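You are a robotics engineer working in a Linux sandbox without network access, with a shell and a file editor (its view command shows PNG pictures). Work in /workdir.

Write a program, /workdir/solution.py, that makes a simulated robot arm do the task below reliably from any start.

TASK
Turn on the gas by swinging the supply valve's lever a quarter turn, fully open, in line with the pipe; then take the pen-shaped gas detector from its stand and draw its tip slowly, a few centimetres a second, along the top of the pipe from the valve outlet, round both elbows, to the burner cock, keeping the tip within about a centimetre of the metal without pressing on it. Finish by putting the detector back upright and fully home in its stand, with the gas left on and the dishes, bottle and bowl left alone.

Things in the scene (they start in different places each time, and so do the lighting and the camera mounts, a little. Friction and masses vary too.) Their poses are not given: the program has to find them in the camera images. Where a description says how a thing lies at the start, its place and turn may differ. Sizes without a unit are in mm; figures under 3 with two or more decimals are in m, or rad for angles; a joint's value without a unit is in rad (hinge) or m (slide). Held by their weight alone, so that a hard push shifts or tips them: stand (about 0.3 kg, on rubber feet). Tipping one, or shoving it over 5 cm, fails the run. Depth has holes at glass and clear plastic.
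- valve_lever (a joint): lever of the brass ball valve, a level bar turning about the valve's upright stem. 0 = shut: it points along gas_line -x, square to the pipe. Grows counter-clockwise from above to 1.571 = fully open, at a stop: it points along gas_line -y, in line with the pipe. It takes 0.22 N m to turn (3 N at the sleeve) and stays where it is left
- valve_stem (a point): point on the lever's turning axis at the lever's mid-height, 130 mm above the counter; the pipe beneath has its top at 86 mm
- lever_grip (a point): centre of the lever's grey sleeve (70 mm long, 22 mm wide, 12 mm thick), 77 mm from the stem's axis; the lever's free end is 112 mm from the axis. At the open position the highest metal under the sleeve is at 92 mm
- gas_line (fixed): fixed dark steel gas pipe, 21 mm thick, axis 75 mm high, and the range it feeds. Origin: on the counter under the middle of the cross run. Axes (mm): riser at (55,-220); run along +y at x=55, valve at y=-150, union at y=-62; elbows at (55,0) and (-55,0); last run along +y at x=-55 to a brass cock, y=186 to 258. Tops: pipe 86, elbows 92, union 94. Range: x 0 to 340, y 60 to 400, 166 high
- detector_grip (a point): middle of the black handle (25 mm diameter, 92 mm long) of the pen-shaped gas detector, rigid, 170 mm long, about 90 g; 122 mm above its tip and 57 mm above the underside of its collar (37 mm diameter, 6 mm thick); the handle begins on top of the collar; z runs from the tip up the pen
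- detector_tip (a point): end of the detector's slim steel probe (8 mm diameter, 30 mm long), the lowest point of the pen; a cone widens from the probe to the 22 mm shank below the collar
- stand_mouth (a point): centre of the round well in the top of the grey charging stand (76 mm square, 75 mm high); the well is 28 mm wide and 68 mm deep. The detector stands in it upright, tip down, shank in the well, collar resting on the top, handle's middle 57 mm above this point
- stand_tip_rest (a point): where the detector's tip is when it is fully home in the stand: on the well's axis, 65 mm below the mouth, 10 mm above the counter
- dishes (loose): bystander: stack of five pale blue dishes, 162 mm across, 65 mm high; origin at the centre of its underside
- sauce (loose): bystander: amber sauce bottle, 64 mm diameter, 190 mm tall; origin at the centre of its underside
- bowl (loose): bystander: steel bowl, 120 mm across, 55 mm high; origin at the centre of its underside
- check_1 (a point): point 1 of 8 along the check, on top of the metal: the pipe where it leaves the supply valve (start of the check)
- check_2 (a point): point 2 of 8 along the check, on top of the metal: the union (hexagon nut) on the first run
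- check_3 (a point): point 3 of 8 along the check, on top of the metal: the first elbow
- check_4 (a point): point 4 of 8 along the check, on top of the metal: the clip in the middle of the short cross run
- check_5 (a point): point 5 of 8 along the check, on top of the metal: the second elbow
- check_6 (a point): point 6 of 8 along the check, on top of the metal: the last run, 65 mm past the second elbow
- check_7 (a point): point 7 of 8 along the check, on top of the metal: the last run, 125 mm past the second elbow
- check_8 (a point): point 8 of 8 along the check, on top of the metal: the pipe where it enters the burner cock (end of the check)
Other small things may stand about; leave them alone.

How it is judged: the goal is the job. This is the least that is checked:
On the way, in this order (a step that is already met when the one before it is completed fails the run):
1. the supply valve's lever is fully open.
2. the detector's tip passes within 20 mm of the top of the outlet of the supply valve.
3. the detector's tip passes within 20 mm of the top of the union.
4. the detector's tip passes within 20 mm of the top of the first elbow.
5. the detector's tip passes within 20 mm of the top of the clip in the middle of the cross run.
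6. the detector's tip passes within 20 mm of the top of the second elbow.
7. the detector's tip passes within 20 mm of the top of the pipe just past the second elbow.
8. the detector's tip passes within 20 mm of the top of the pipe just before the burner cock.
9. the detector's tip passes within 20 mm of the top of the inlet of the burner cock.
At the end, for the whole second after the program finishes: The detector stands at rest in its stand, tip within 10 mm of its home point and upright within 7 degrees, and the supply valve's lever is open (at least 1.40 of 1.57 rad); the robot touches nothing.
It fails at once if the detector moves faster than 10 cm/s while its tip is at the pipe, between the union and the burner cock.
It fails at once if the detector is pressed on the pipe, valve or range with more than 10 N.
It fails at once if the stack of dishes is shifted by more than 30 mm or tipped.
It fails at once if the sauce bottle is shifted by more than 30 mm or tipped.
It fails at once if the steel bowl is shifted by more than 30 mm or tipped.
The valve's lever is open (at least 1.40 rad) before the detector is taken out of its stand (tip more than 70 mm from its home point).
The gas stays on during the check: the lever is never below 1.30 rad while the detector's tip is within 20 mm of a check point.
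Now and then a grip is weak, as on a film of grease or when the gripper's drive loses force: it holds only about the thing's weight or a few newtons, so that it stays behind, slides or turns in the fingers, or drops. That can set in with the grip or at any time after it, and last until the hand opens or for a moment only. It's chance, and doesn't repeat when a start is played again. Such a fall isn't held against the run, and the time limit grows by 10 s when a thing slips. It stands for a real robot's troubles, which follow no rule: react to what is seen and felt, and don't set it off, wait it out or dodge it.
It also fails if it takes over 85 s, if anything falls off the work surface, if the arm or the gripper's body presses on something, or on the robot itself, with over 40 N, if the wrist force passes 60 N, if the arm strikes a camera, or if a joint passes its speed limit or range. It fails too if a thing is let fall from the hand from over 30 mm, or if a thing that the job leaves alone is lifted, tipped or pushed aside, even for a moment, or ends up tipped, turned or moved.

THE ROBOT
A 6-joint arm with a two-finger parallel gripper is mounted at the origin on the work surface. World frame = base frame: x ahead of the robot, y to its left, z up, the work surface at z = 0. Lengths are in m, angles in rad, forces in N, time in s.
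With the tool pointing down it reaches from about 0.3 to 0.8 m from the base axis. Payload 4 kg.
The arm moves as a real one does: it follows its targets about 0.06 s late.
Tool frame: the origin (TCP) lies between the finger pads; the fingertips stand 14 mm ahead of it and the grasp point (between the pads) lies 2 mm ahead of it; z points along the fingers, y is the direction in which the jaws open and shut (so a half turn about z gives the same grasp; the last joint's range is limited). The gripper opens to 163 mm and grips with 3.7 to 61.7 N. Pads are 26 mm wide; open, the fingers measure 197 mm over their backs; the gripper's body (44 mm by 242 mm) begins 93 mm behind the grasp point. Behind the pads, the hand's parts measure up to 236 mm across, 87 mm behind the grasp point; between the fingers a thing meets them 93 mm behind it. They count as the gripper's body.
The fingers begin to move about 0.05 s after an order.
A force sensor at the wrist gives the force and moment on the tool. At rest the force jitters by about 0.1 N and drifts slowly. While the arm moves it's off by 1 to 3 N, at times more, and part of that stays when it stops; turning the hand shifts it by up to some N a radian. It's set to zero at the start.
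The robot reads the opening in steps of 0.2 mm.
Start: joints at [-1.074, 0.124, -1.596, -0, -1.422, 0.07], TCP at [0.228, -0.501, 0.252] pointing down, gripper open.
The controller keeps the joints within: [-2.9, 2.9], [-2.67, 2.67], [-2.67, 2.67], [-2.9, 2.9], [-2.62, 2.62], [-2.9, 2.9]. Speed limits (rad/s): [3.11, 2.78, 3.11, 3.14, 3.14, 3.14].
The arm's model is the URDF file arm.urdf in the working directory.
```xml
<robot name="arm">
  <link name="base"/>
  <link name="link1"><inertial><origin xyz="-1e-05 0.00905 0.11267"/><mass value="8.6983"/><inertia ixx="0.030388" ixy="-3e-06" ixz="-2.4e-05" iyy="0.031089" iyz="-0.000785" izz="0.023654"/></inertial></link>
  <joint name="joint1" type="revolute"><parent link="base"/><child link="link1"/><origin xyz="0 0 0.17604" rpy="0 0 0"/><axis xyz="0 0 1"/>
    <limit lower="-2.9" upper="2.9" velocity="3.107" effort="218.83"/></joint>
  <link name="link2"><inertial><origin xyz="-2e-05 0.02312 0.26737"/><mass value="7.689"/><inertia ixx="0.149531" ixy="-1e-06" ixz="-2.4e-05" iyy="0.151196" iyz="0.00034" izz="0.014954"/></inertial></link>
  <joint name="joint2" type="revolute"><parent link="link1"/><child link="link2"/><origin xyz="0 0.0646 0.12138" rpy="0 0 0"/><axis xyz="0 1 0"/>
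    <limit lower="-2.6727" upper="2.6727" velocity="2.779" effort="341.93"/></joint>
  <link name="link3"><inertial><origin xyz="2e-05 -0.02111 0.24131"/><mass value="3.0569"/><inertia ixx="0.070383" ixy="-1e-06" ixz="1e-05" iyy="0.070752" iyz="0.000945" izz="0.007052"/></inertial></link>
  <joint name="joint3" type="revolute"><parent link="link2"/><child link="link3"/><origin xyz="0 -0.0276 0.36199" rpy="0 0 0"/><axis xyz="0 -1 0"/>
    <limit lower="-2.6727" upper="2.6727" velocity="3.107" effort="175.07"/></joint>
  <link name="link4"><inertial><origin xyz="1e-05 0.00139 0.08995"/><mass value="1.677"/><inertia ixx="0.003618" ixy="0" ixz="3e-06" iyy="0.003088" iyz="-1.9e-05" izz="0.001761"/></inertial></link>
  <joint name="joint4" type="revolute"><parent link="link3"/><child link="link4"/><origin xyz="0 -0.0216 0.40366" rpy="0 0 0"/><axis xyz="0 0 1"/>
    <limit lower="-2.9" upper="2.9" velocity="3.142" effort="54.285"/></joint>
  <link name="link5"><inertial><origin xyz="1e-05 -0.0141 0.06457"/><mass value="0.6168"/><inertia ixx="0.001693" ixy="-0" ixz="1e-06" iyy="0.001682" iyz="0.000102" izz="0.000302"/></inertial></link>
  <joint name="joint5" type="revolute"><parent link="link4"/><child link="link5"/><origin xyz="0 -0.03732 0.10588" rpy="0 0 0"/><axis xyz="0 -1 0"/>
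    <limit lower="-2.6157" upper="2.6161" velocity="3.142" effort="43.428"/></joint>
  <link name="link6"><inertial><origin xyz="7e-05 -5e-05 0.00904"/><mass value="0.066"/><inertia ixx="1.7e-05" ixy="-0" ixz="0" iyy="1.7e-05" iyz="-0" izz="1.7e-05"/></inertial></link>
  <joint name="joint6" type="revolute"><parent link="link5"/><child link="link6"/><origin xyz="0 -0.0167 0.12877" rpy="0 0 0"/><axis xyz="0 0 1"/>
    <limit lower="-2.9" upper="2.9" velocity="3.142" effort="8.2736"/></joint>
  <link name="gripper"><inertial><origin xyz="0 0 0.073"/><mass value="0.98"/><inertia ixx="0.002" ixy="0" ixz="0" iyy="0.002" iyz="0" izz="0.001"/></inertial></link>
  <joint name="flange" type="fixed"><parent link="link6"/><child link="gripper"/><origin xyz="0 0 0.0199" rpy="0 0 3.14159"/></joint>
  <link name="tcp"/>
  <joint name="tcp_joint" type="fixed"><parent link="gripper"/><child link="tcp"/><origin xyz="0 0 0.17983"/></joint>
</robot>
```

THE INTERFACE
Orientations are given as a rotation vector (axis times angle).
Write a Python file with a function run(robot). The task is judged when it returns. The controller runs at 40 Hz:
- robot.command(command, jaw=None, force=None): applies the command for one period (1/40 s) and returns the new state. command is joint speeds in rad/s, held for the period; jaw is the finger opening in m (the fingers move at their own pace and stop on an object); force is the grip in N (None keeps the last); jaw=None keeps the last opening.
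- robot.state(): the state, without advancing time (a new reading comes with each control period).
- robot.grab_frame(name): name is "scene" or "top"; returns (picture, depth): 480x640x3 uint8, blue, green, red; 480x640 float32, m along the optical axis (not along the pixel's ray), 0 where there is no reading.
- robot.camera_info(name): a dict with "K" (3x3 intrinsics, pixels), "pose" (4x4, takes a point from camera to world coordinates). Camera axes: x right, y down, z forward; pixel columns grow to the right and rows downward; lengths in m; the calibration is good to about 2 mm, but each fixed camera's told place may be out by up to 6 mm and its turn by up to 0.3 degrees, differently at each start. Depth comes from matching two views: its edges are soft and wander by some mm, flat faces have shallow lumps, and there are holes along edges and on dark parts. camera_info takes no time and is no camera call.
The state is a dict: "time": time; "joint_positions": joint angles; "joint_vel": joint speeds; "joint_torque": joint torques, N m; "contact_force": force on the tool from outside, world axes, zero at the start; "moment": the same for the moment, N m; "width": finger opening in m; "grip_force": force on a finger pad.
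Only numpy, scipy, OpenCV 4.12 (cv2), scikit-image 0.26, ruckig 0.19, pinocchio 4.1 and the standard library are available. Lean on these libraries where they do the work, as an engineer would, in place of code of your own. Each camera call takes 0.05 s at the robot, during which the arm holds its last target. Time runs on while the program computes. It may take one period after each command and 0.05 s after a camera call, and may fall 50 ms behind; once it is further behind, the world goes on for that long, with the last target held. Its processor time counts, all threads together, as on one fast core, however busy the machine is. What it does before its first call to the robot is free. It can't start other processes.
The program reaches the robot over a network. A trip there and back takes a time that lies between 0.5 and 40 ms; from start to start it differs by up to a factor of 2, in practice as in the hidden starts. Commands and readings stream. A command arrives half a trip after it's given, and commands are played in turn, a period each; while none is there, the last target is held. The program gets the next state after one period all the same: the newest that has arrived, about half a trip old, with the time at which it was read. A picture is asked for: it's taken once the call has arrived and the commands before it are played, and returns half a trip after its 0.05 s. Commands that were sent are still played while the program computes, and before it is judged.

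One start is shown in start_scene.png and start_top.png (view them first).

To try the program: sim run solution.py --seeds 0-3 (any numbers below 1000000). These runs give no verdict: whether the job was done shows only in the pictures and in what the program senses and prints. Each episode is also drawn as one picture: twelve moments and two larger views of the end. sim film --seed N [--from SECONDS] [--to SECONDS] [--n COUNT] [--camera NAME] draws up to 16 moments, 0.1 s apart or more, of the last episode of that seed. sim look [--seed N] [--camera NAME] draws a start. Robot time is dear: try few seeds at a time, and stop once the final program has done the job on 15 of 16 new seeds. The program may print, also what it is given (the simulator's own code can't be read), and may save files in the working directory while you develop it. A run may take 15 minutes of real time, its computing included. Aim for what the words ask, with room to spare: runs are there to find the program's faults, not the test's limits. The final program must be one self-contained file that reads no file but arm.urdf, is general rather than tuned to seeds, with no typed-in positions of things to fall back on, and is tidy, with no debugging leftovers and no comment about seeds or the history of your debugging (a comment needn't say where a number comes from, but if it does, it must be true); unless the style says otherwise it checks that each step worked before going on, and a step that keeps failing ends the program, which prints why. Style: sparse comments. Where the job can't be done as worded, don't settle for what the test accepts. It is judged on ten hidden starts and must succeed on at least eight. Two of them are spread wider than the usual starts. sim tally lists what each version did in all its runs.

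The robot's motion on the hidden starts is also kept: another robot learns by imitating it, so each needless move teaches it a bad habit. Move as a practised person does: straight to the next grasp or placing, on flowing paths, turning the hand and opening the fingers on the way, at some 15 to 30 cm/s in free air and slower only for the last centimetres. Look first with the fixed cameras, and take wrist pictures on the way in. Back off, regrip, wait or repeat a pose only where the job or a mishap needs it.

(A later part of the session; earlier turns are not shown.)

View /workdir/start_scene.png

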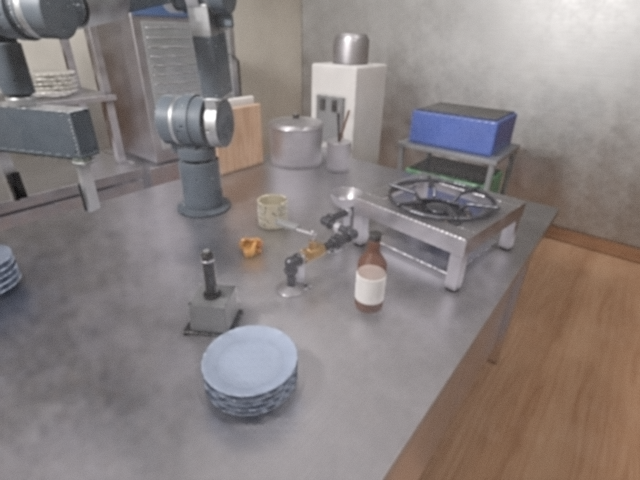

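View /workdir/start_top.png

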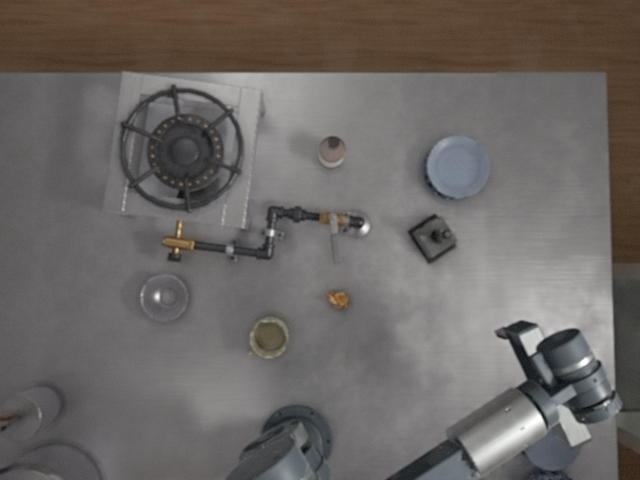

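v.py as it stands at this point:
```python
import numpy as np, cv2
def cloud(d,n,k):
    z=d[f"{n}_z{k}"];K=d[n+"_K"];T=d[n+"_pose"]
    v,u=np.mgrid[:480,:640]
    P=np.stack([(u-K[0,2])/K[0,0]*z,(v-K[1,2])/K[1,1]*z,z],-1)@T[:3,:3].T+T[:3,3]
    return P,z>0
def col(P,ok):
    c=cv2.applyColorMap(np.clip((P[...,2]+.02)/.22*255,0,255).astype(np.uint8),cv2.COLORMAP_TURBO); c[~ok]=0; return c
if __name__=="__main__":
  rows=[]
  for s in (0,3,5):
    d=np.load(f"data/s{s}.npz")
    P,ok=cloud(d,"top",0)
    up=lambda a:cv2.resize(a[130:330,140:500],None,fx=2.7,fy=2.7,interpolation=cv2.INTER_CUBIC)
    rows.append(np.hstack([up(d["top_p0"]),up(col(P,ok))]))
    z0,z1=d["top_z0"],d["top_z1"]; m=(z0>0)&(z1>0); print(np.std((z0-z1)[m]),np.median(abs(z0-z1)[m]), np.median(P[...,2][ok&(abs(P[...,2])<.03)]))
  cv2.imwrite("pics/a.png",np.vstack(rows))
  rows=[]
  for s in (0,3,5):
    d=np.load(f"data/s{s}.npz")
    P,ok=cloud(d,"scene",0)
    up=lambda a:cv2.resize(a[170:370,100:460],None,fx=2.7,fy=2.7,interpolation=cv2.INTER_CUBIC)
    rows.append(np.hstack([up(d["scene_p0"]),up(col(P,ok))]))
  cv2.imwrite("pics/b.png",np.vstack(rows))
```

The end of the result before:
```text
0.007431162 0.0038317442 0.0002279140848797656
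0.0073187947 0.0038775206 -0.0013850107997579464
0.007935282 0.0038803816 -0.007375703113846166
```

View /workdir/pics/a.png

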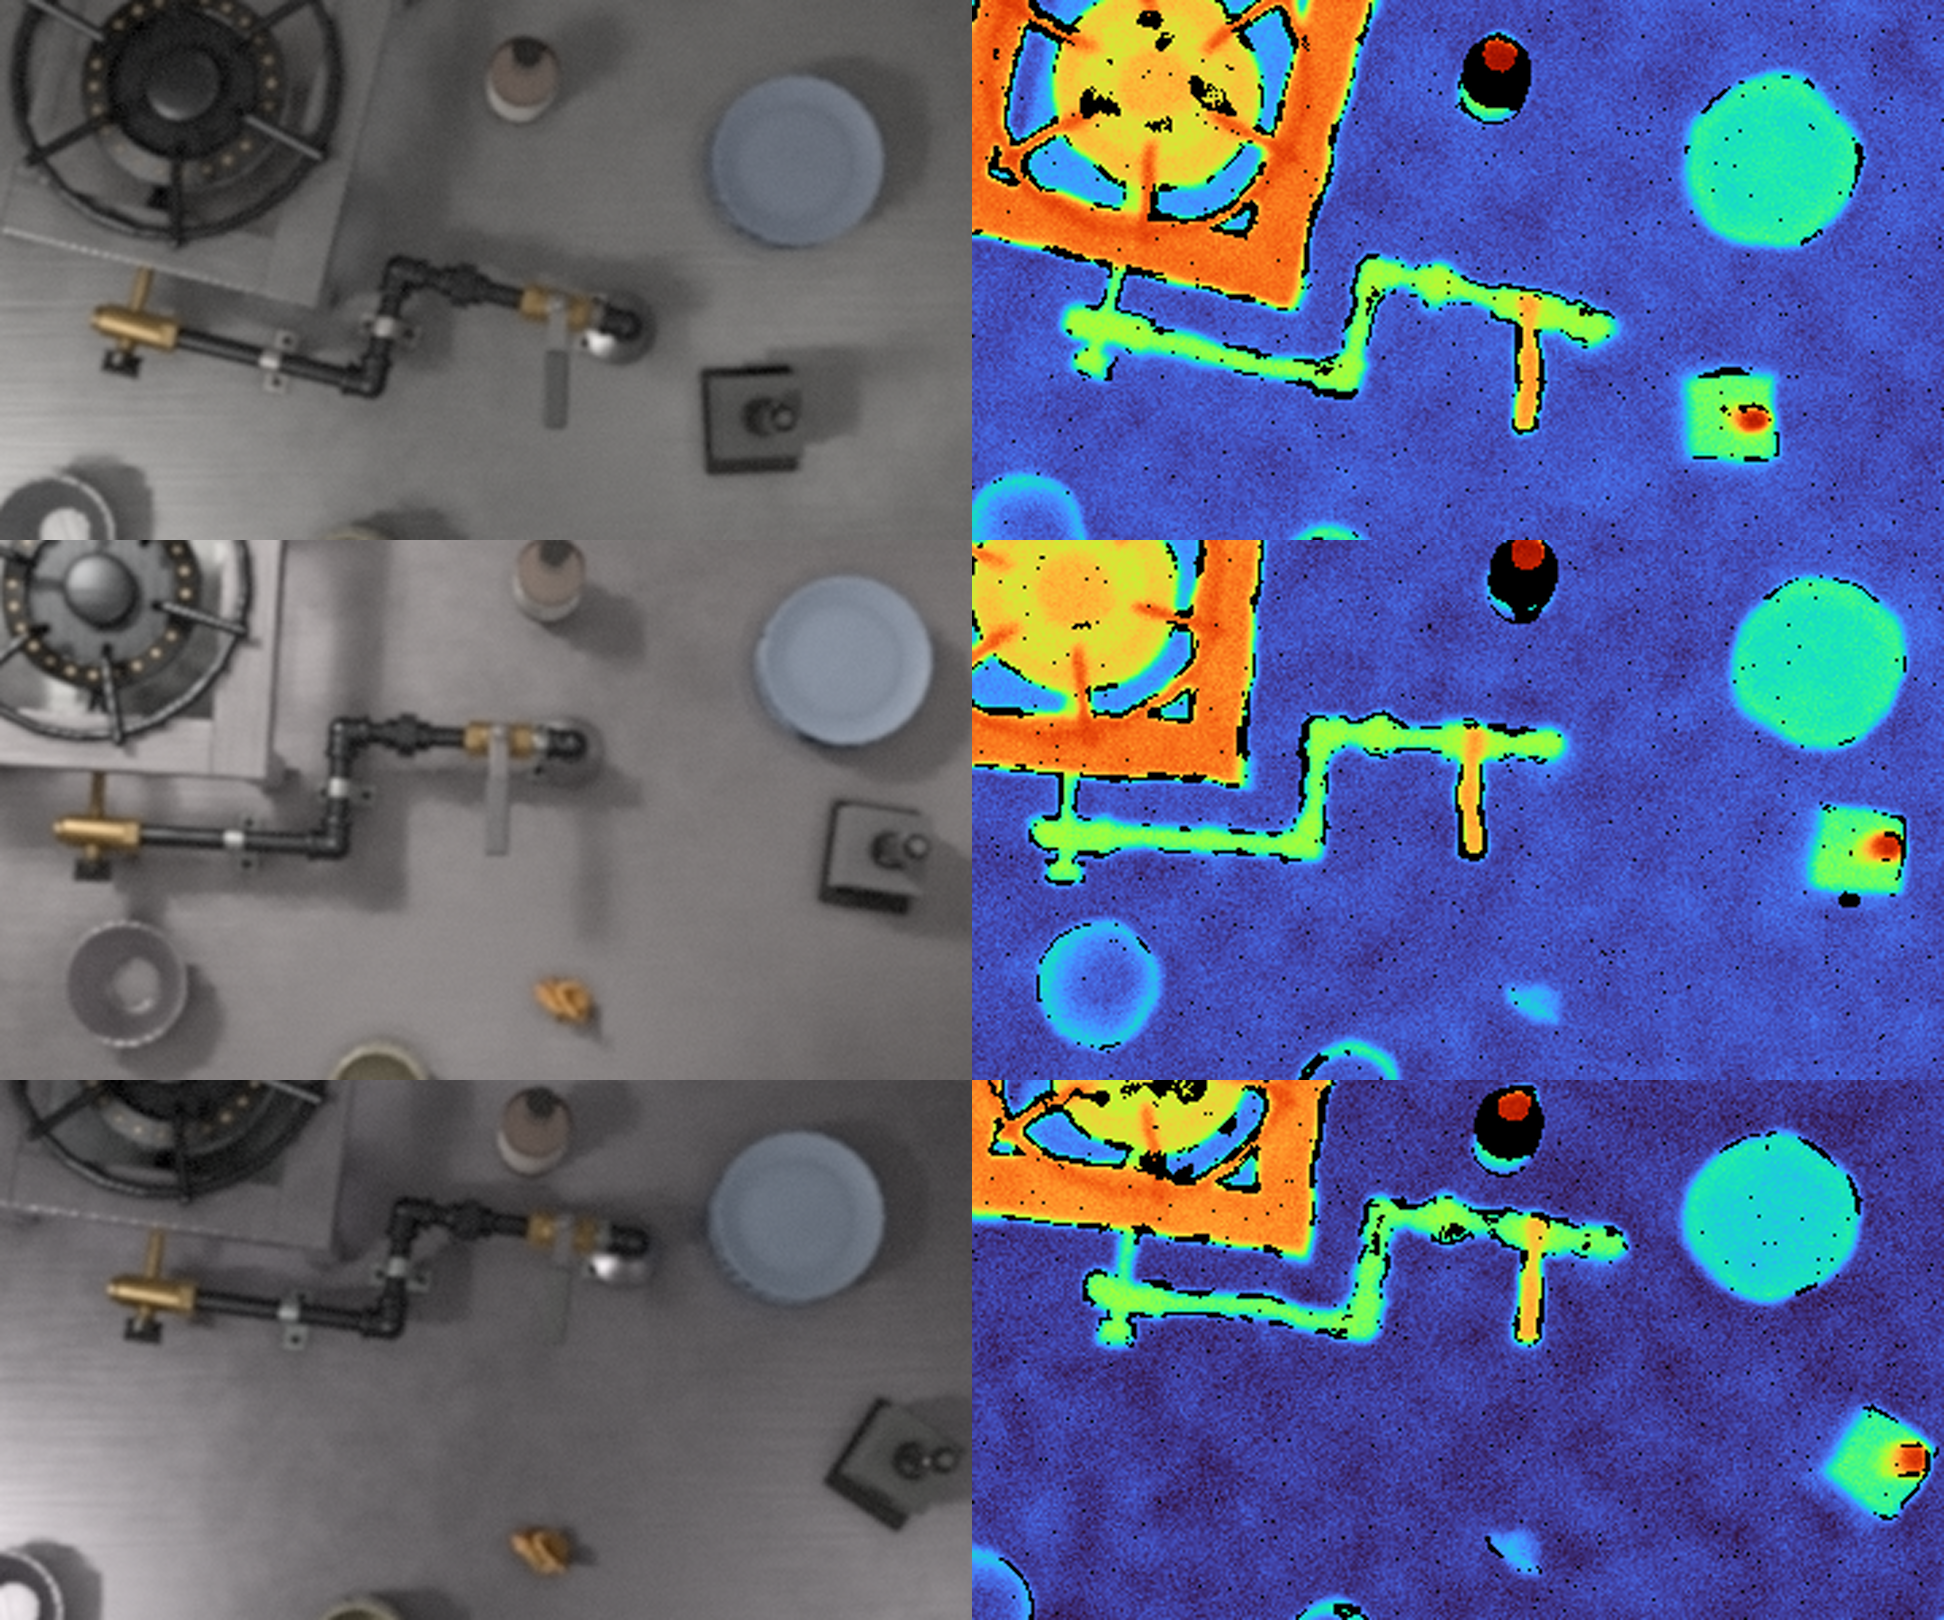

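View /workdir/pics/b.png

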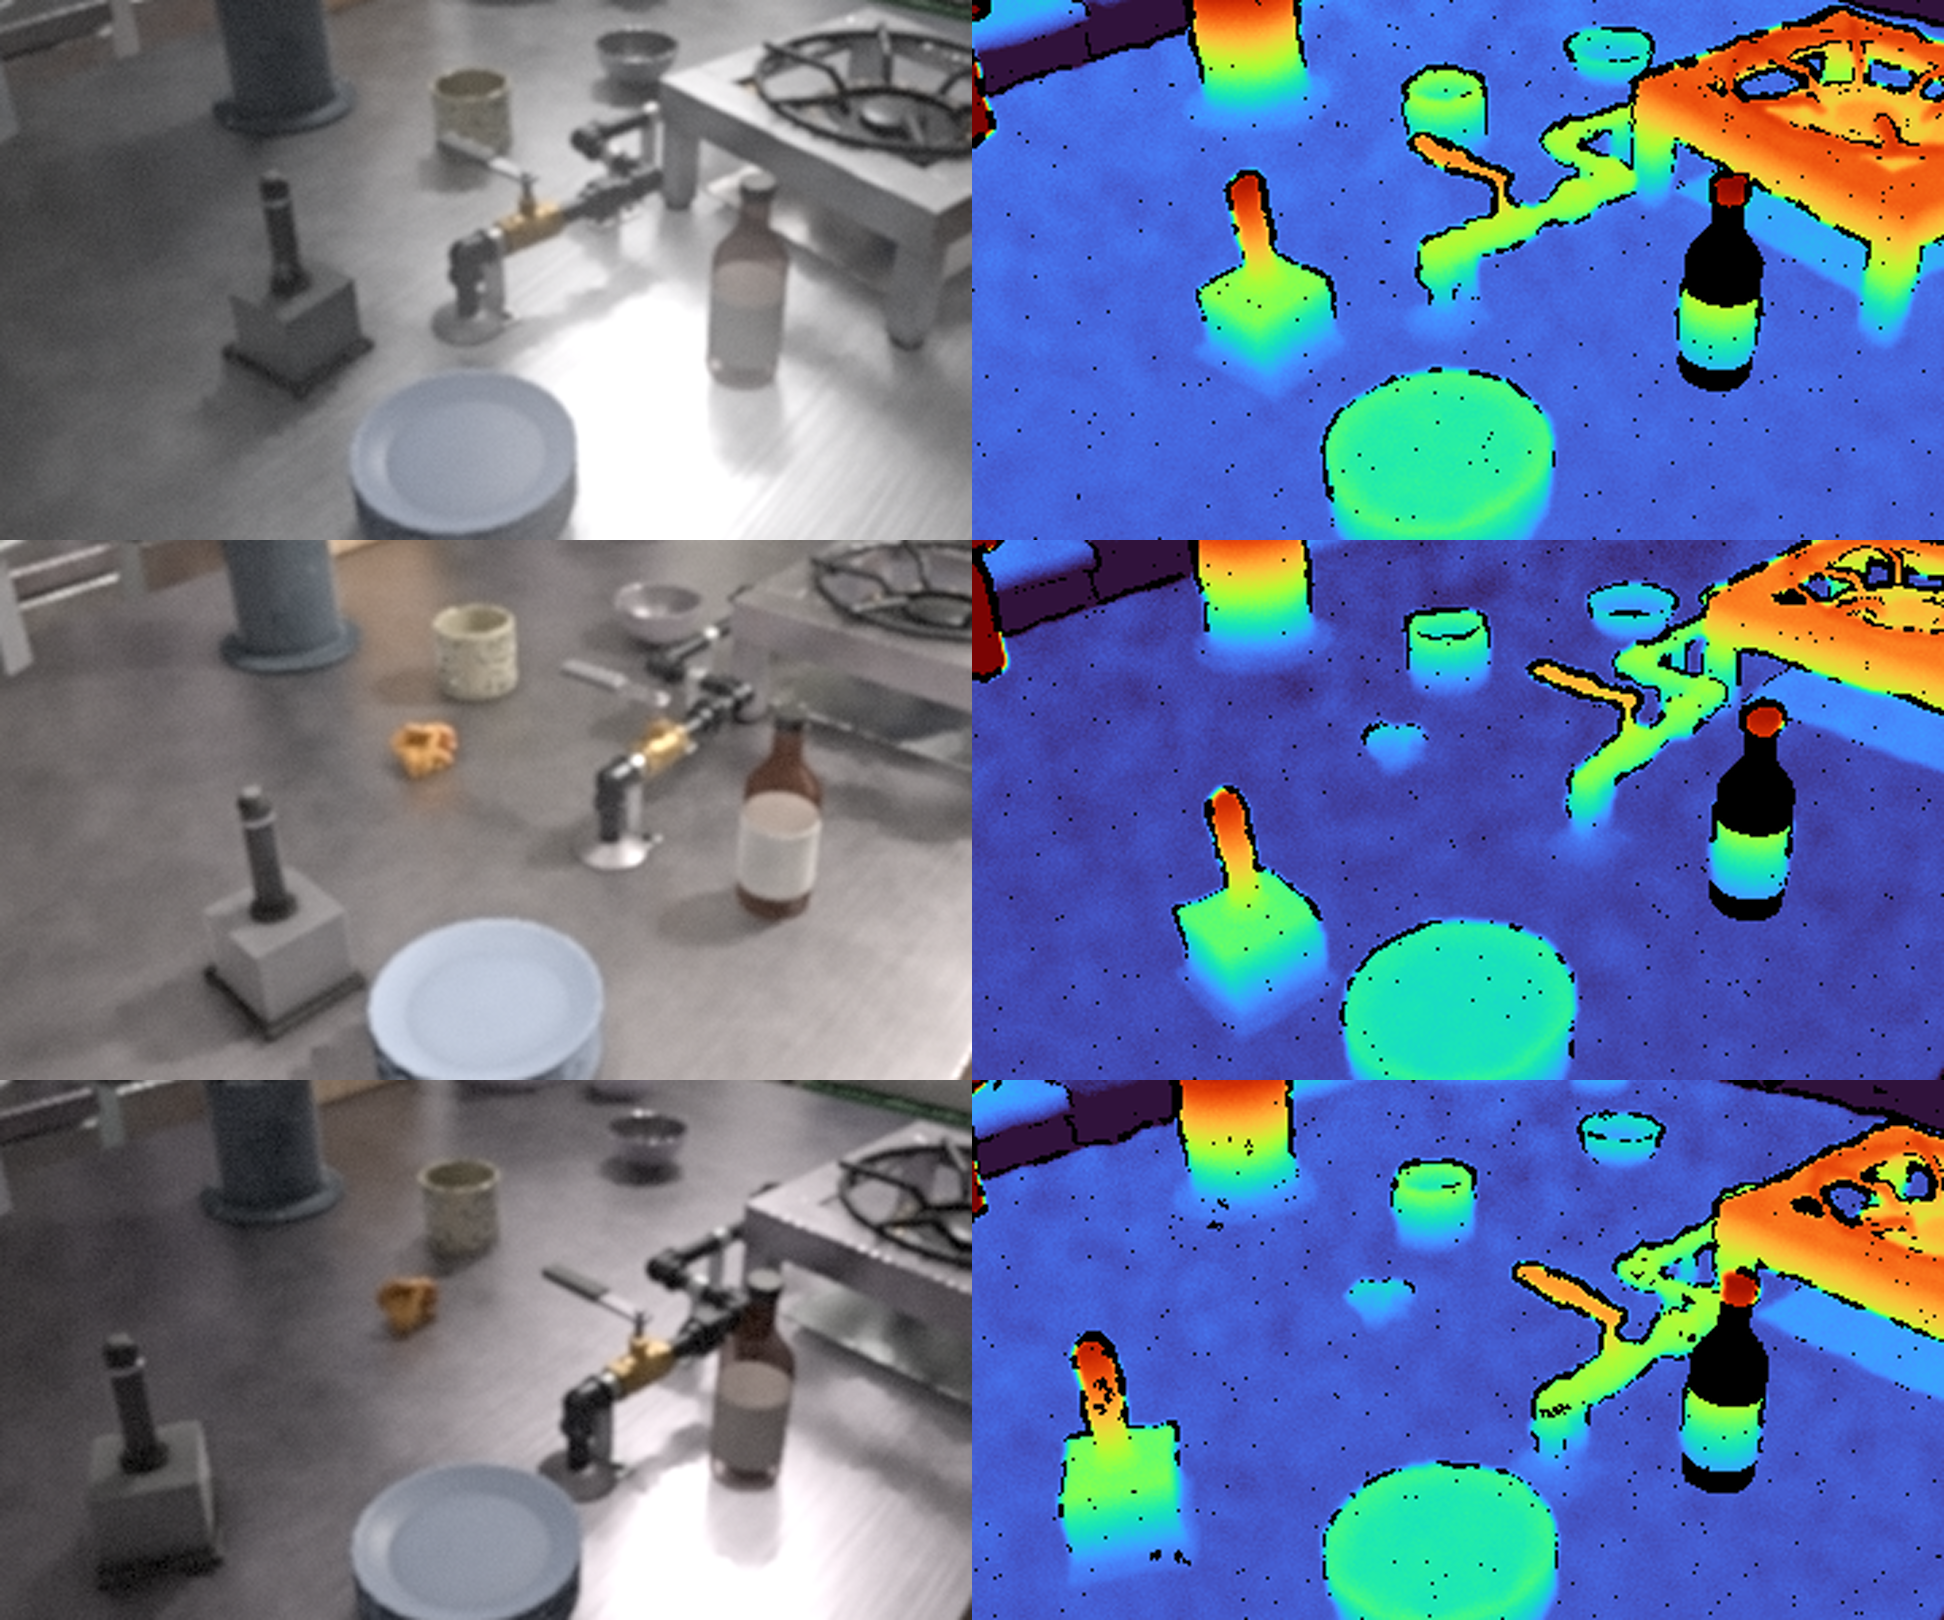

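```bash
cd /workdir; cat > v2.py <<'E'
from v import *
d=np.load("data/s5.npz")
rows=[]
for k in range(3):
    P,ok=cloud(d,"top",k); P2,ok2=cloud(d,"scene",k)
    up=lambda a:cv2.resize(a,None,fx=2.7,fy=2.7,interpolation=cv2.INTER_NEAREST)
    rows.append(np.hstack([up(col(P,ok)[160:310,160:520]),up(col(P2,ok2)[190:340,100:460])]))
cv2.imwrite("pics/a.png",np.vstack(rows))
for s in range(12):
    d=np.load(f"data/s{s}.npz"); o=[]
    for n in ("top","scene"):
      for k in range(2):
        P,ok=cloud(d,n,k); Q=P[ok]; Q=Q[(Q[:,0]>0)&(Q[:,0]<.8)&(abs(Q[:,1])<.65)&(abs(Q[:,2])<.025)]
        A=np.c_[Q[:,0]-.5,Q[:,1]+.1,np.ones(len(Q))]; m=np.ones(len(Q),bool)
        for i in range(4):
            c=np.linalg.lstsq(A[m],Q[m,2],rcond=None)[0]; r=Q[:,2]-A@c; m=abs(r)<2.5*r[m].std()
        o.append("%6.2f %6.2f %5.1f sd%4.1f"%(np.degrees(c[0]),np.degrees(c[1]),c[2]*1e3,r[m].std()*1e3))
    print(s," | ".join(o))
rows=[]
for s in (0,1,3,5):
    d=np.load(f"data/s{s}.npz")
    up=lambda a:cv2.resize(a,None,fx=4,fy=4,interpolation=cv2.INTER_CUBIC)
    P,ok=cloud(d,"top",0); P2,ok2=cloud(d,"scene",0)
    rows.append(np.hstack([up(a) for a in (d["top_p0"][380:480,240:360],col(P,ok)[380:480,240:360],d["scene_p0"][135:235,145:265],col(P2,ok2)[135:235,145:265])]))
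cv2.imwrite("pics/b.png",np.vstack(rows))
E
python v2.py
```

View /workdir/pics/a.png

View /workdir/pics/b.png

```text
0  -0.02   0.07   0.1 sd 3.8 |  -0.01   0.08   0.0 sd 3.8 |  -0.19   0.21   7.1 sd 1.5 |  -0.20   0.21   7.1 sd 1.5
1  -0.03   0.30  -1.9 sd 3.9 |  -0.04   0.30  -2.0 sd 3.9 |   0.06   0.15  -2.6 sd 1.5 |   0.07   0.17  -2.6 sd 1.5
2   0.20   0.04  -3.9 sd 3.9 |   0.19   0.05  -4.0 sd 3.9 |   0.05   0.28  -1.0 sd 1.6 |   0.05   0.27  -0.9 sd 1.5
3  -0.04  -0.17  -1.2 sd 3.9 |  -0.05  -0.16  -1.3 sd 3.9 |   0.10  -0.12  -3.7 sd 1.6 |   0.12  -0.11  -3.6 sd 1.6
4  -0.11   0.01  -2.1 sd 3.8 |  -0.11  -0.01  -2.1 sd 3.9 |  -0.13   0.07   4.6 sd 1.5 |  -0.11   0.07   4.6 sd 1.5
5  -0.03   0.03  -7.6 sd 3.8 |  -0.04   0.02  -7.7 sd 3.9 |  -0.14  -0.14   2.0 sd 1.6 |  -0.13  -0.14   2.0 sd 1.6
6   0.05  -0.26   2.1 sd 3.8 |   0.07  -0.26   2.2 sd 3.9 |   0.15   0.00  -1.2 sd 1.5 |   0.16  -0.02  -1.4 sd 1.5
7   0.15  -0.04   1.2 sd 3.7 |   0.16  -0.06   1.2 sd 3.8 |  -0.16   0.04   1.9 sd 1.5 |  -0.17   0.05   2.0 sd 1.5
8   0.00   0.03   3.8 sd 3.8 |   0.02   0.03   3.9 sd 3.9 |   0.20  -0.23  -4.7 sd 1.5 |   0.17  -0.24  -4.7 sd 1.5
9   0.08   0.01  -2.1 sd 3.9 |   0.09   0.00  -2.3 sd 3.9 |   0.15   0.23   2.4 sd 1.5 |   0.15   0.27   2.5 sd 1.5
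10  -0.07   0.22   6.0 sd 3.9 |  -0.08   0.22   5.8 sd 3.9 |   0.21   0.11  -1.9 sd 1.5 |   0.23   0.11  -1.9 sd 1.5
11  -0.16  -0.03   2.8 sd 3.9 |  -0.16  -0.05   2.9 sd 3.9 |  -0.10  -0.07  -1.6 sd 1.5 |  -0.10  -0.05  -1.6 sd 1.6
```

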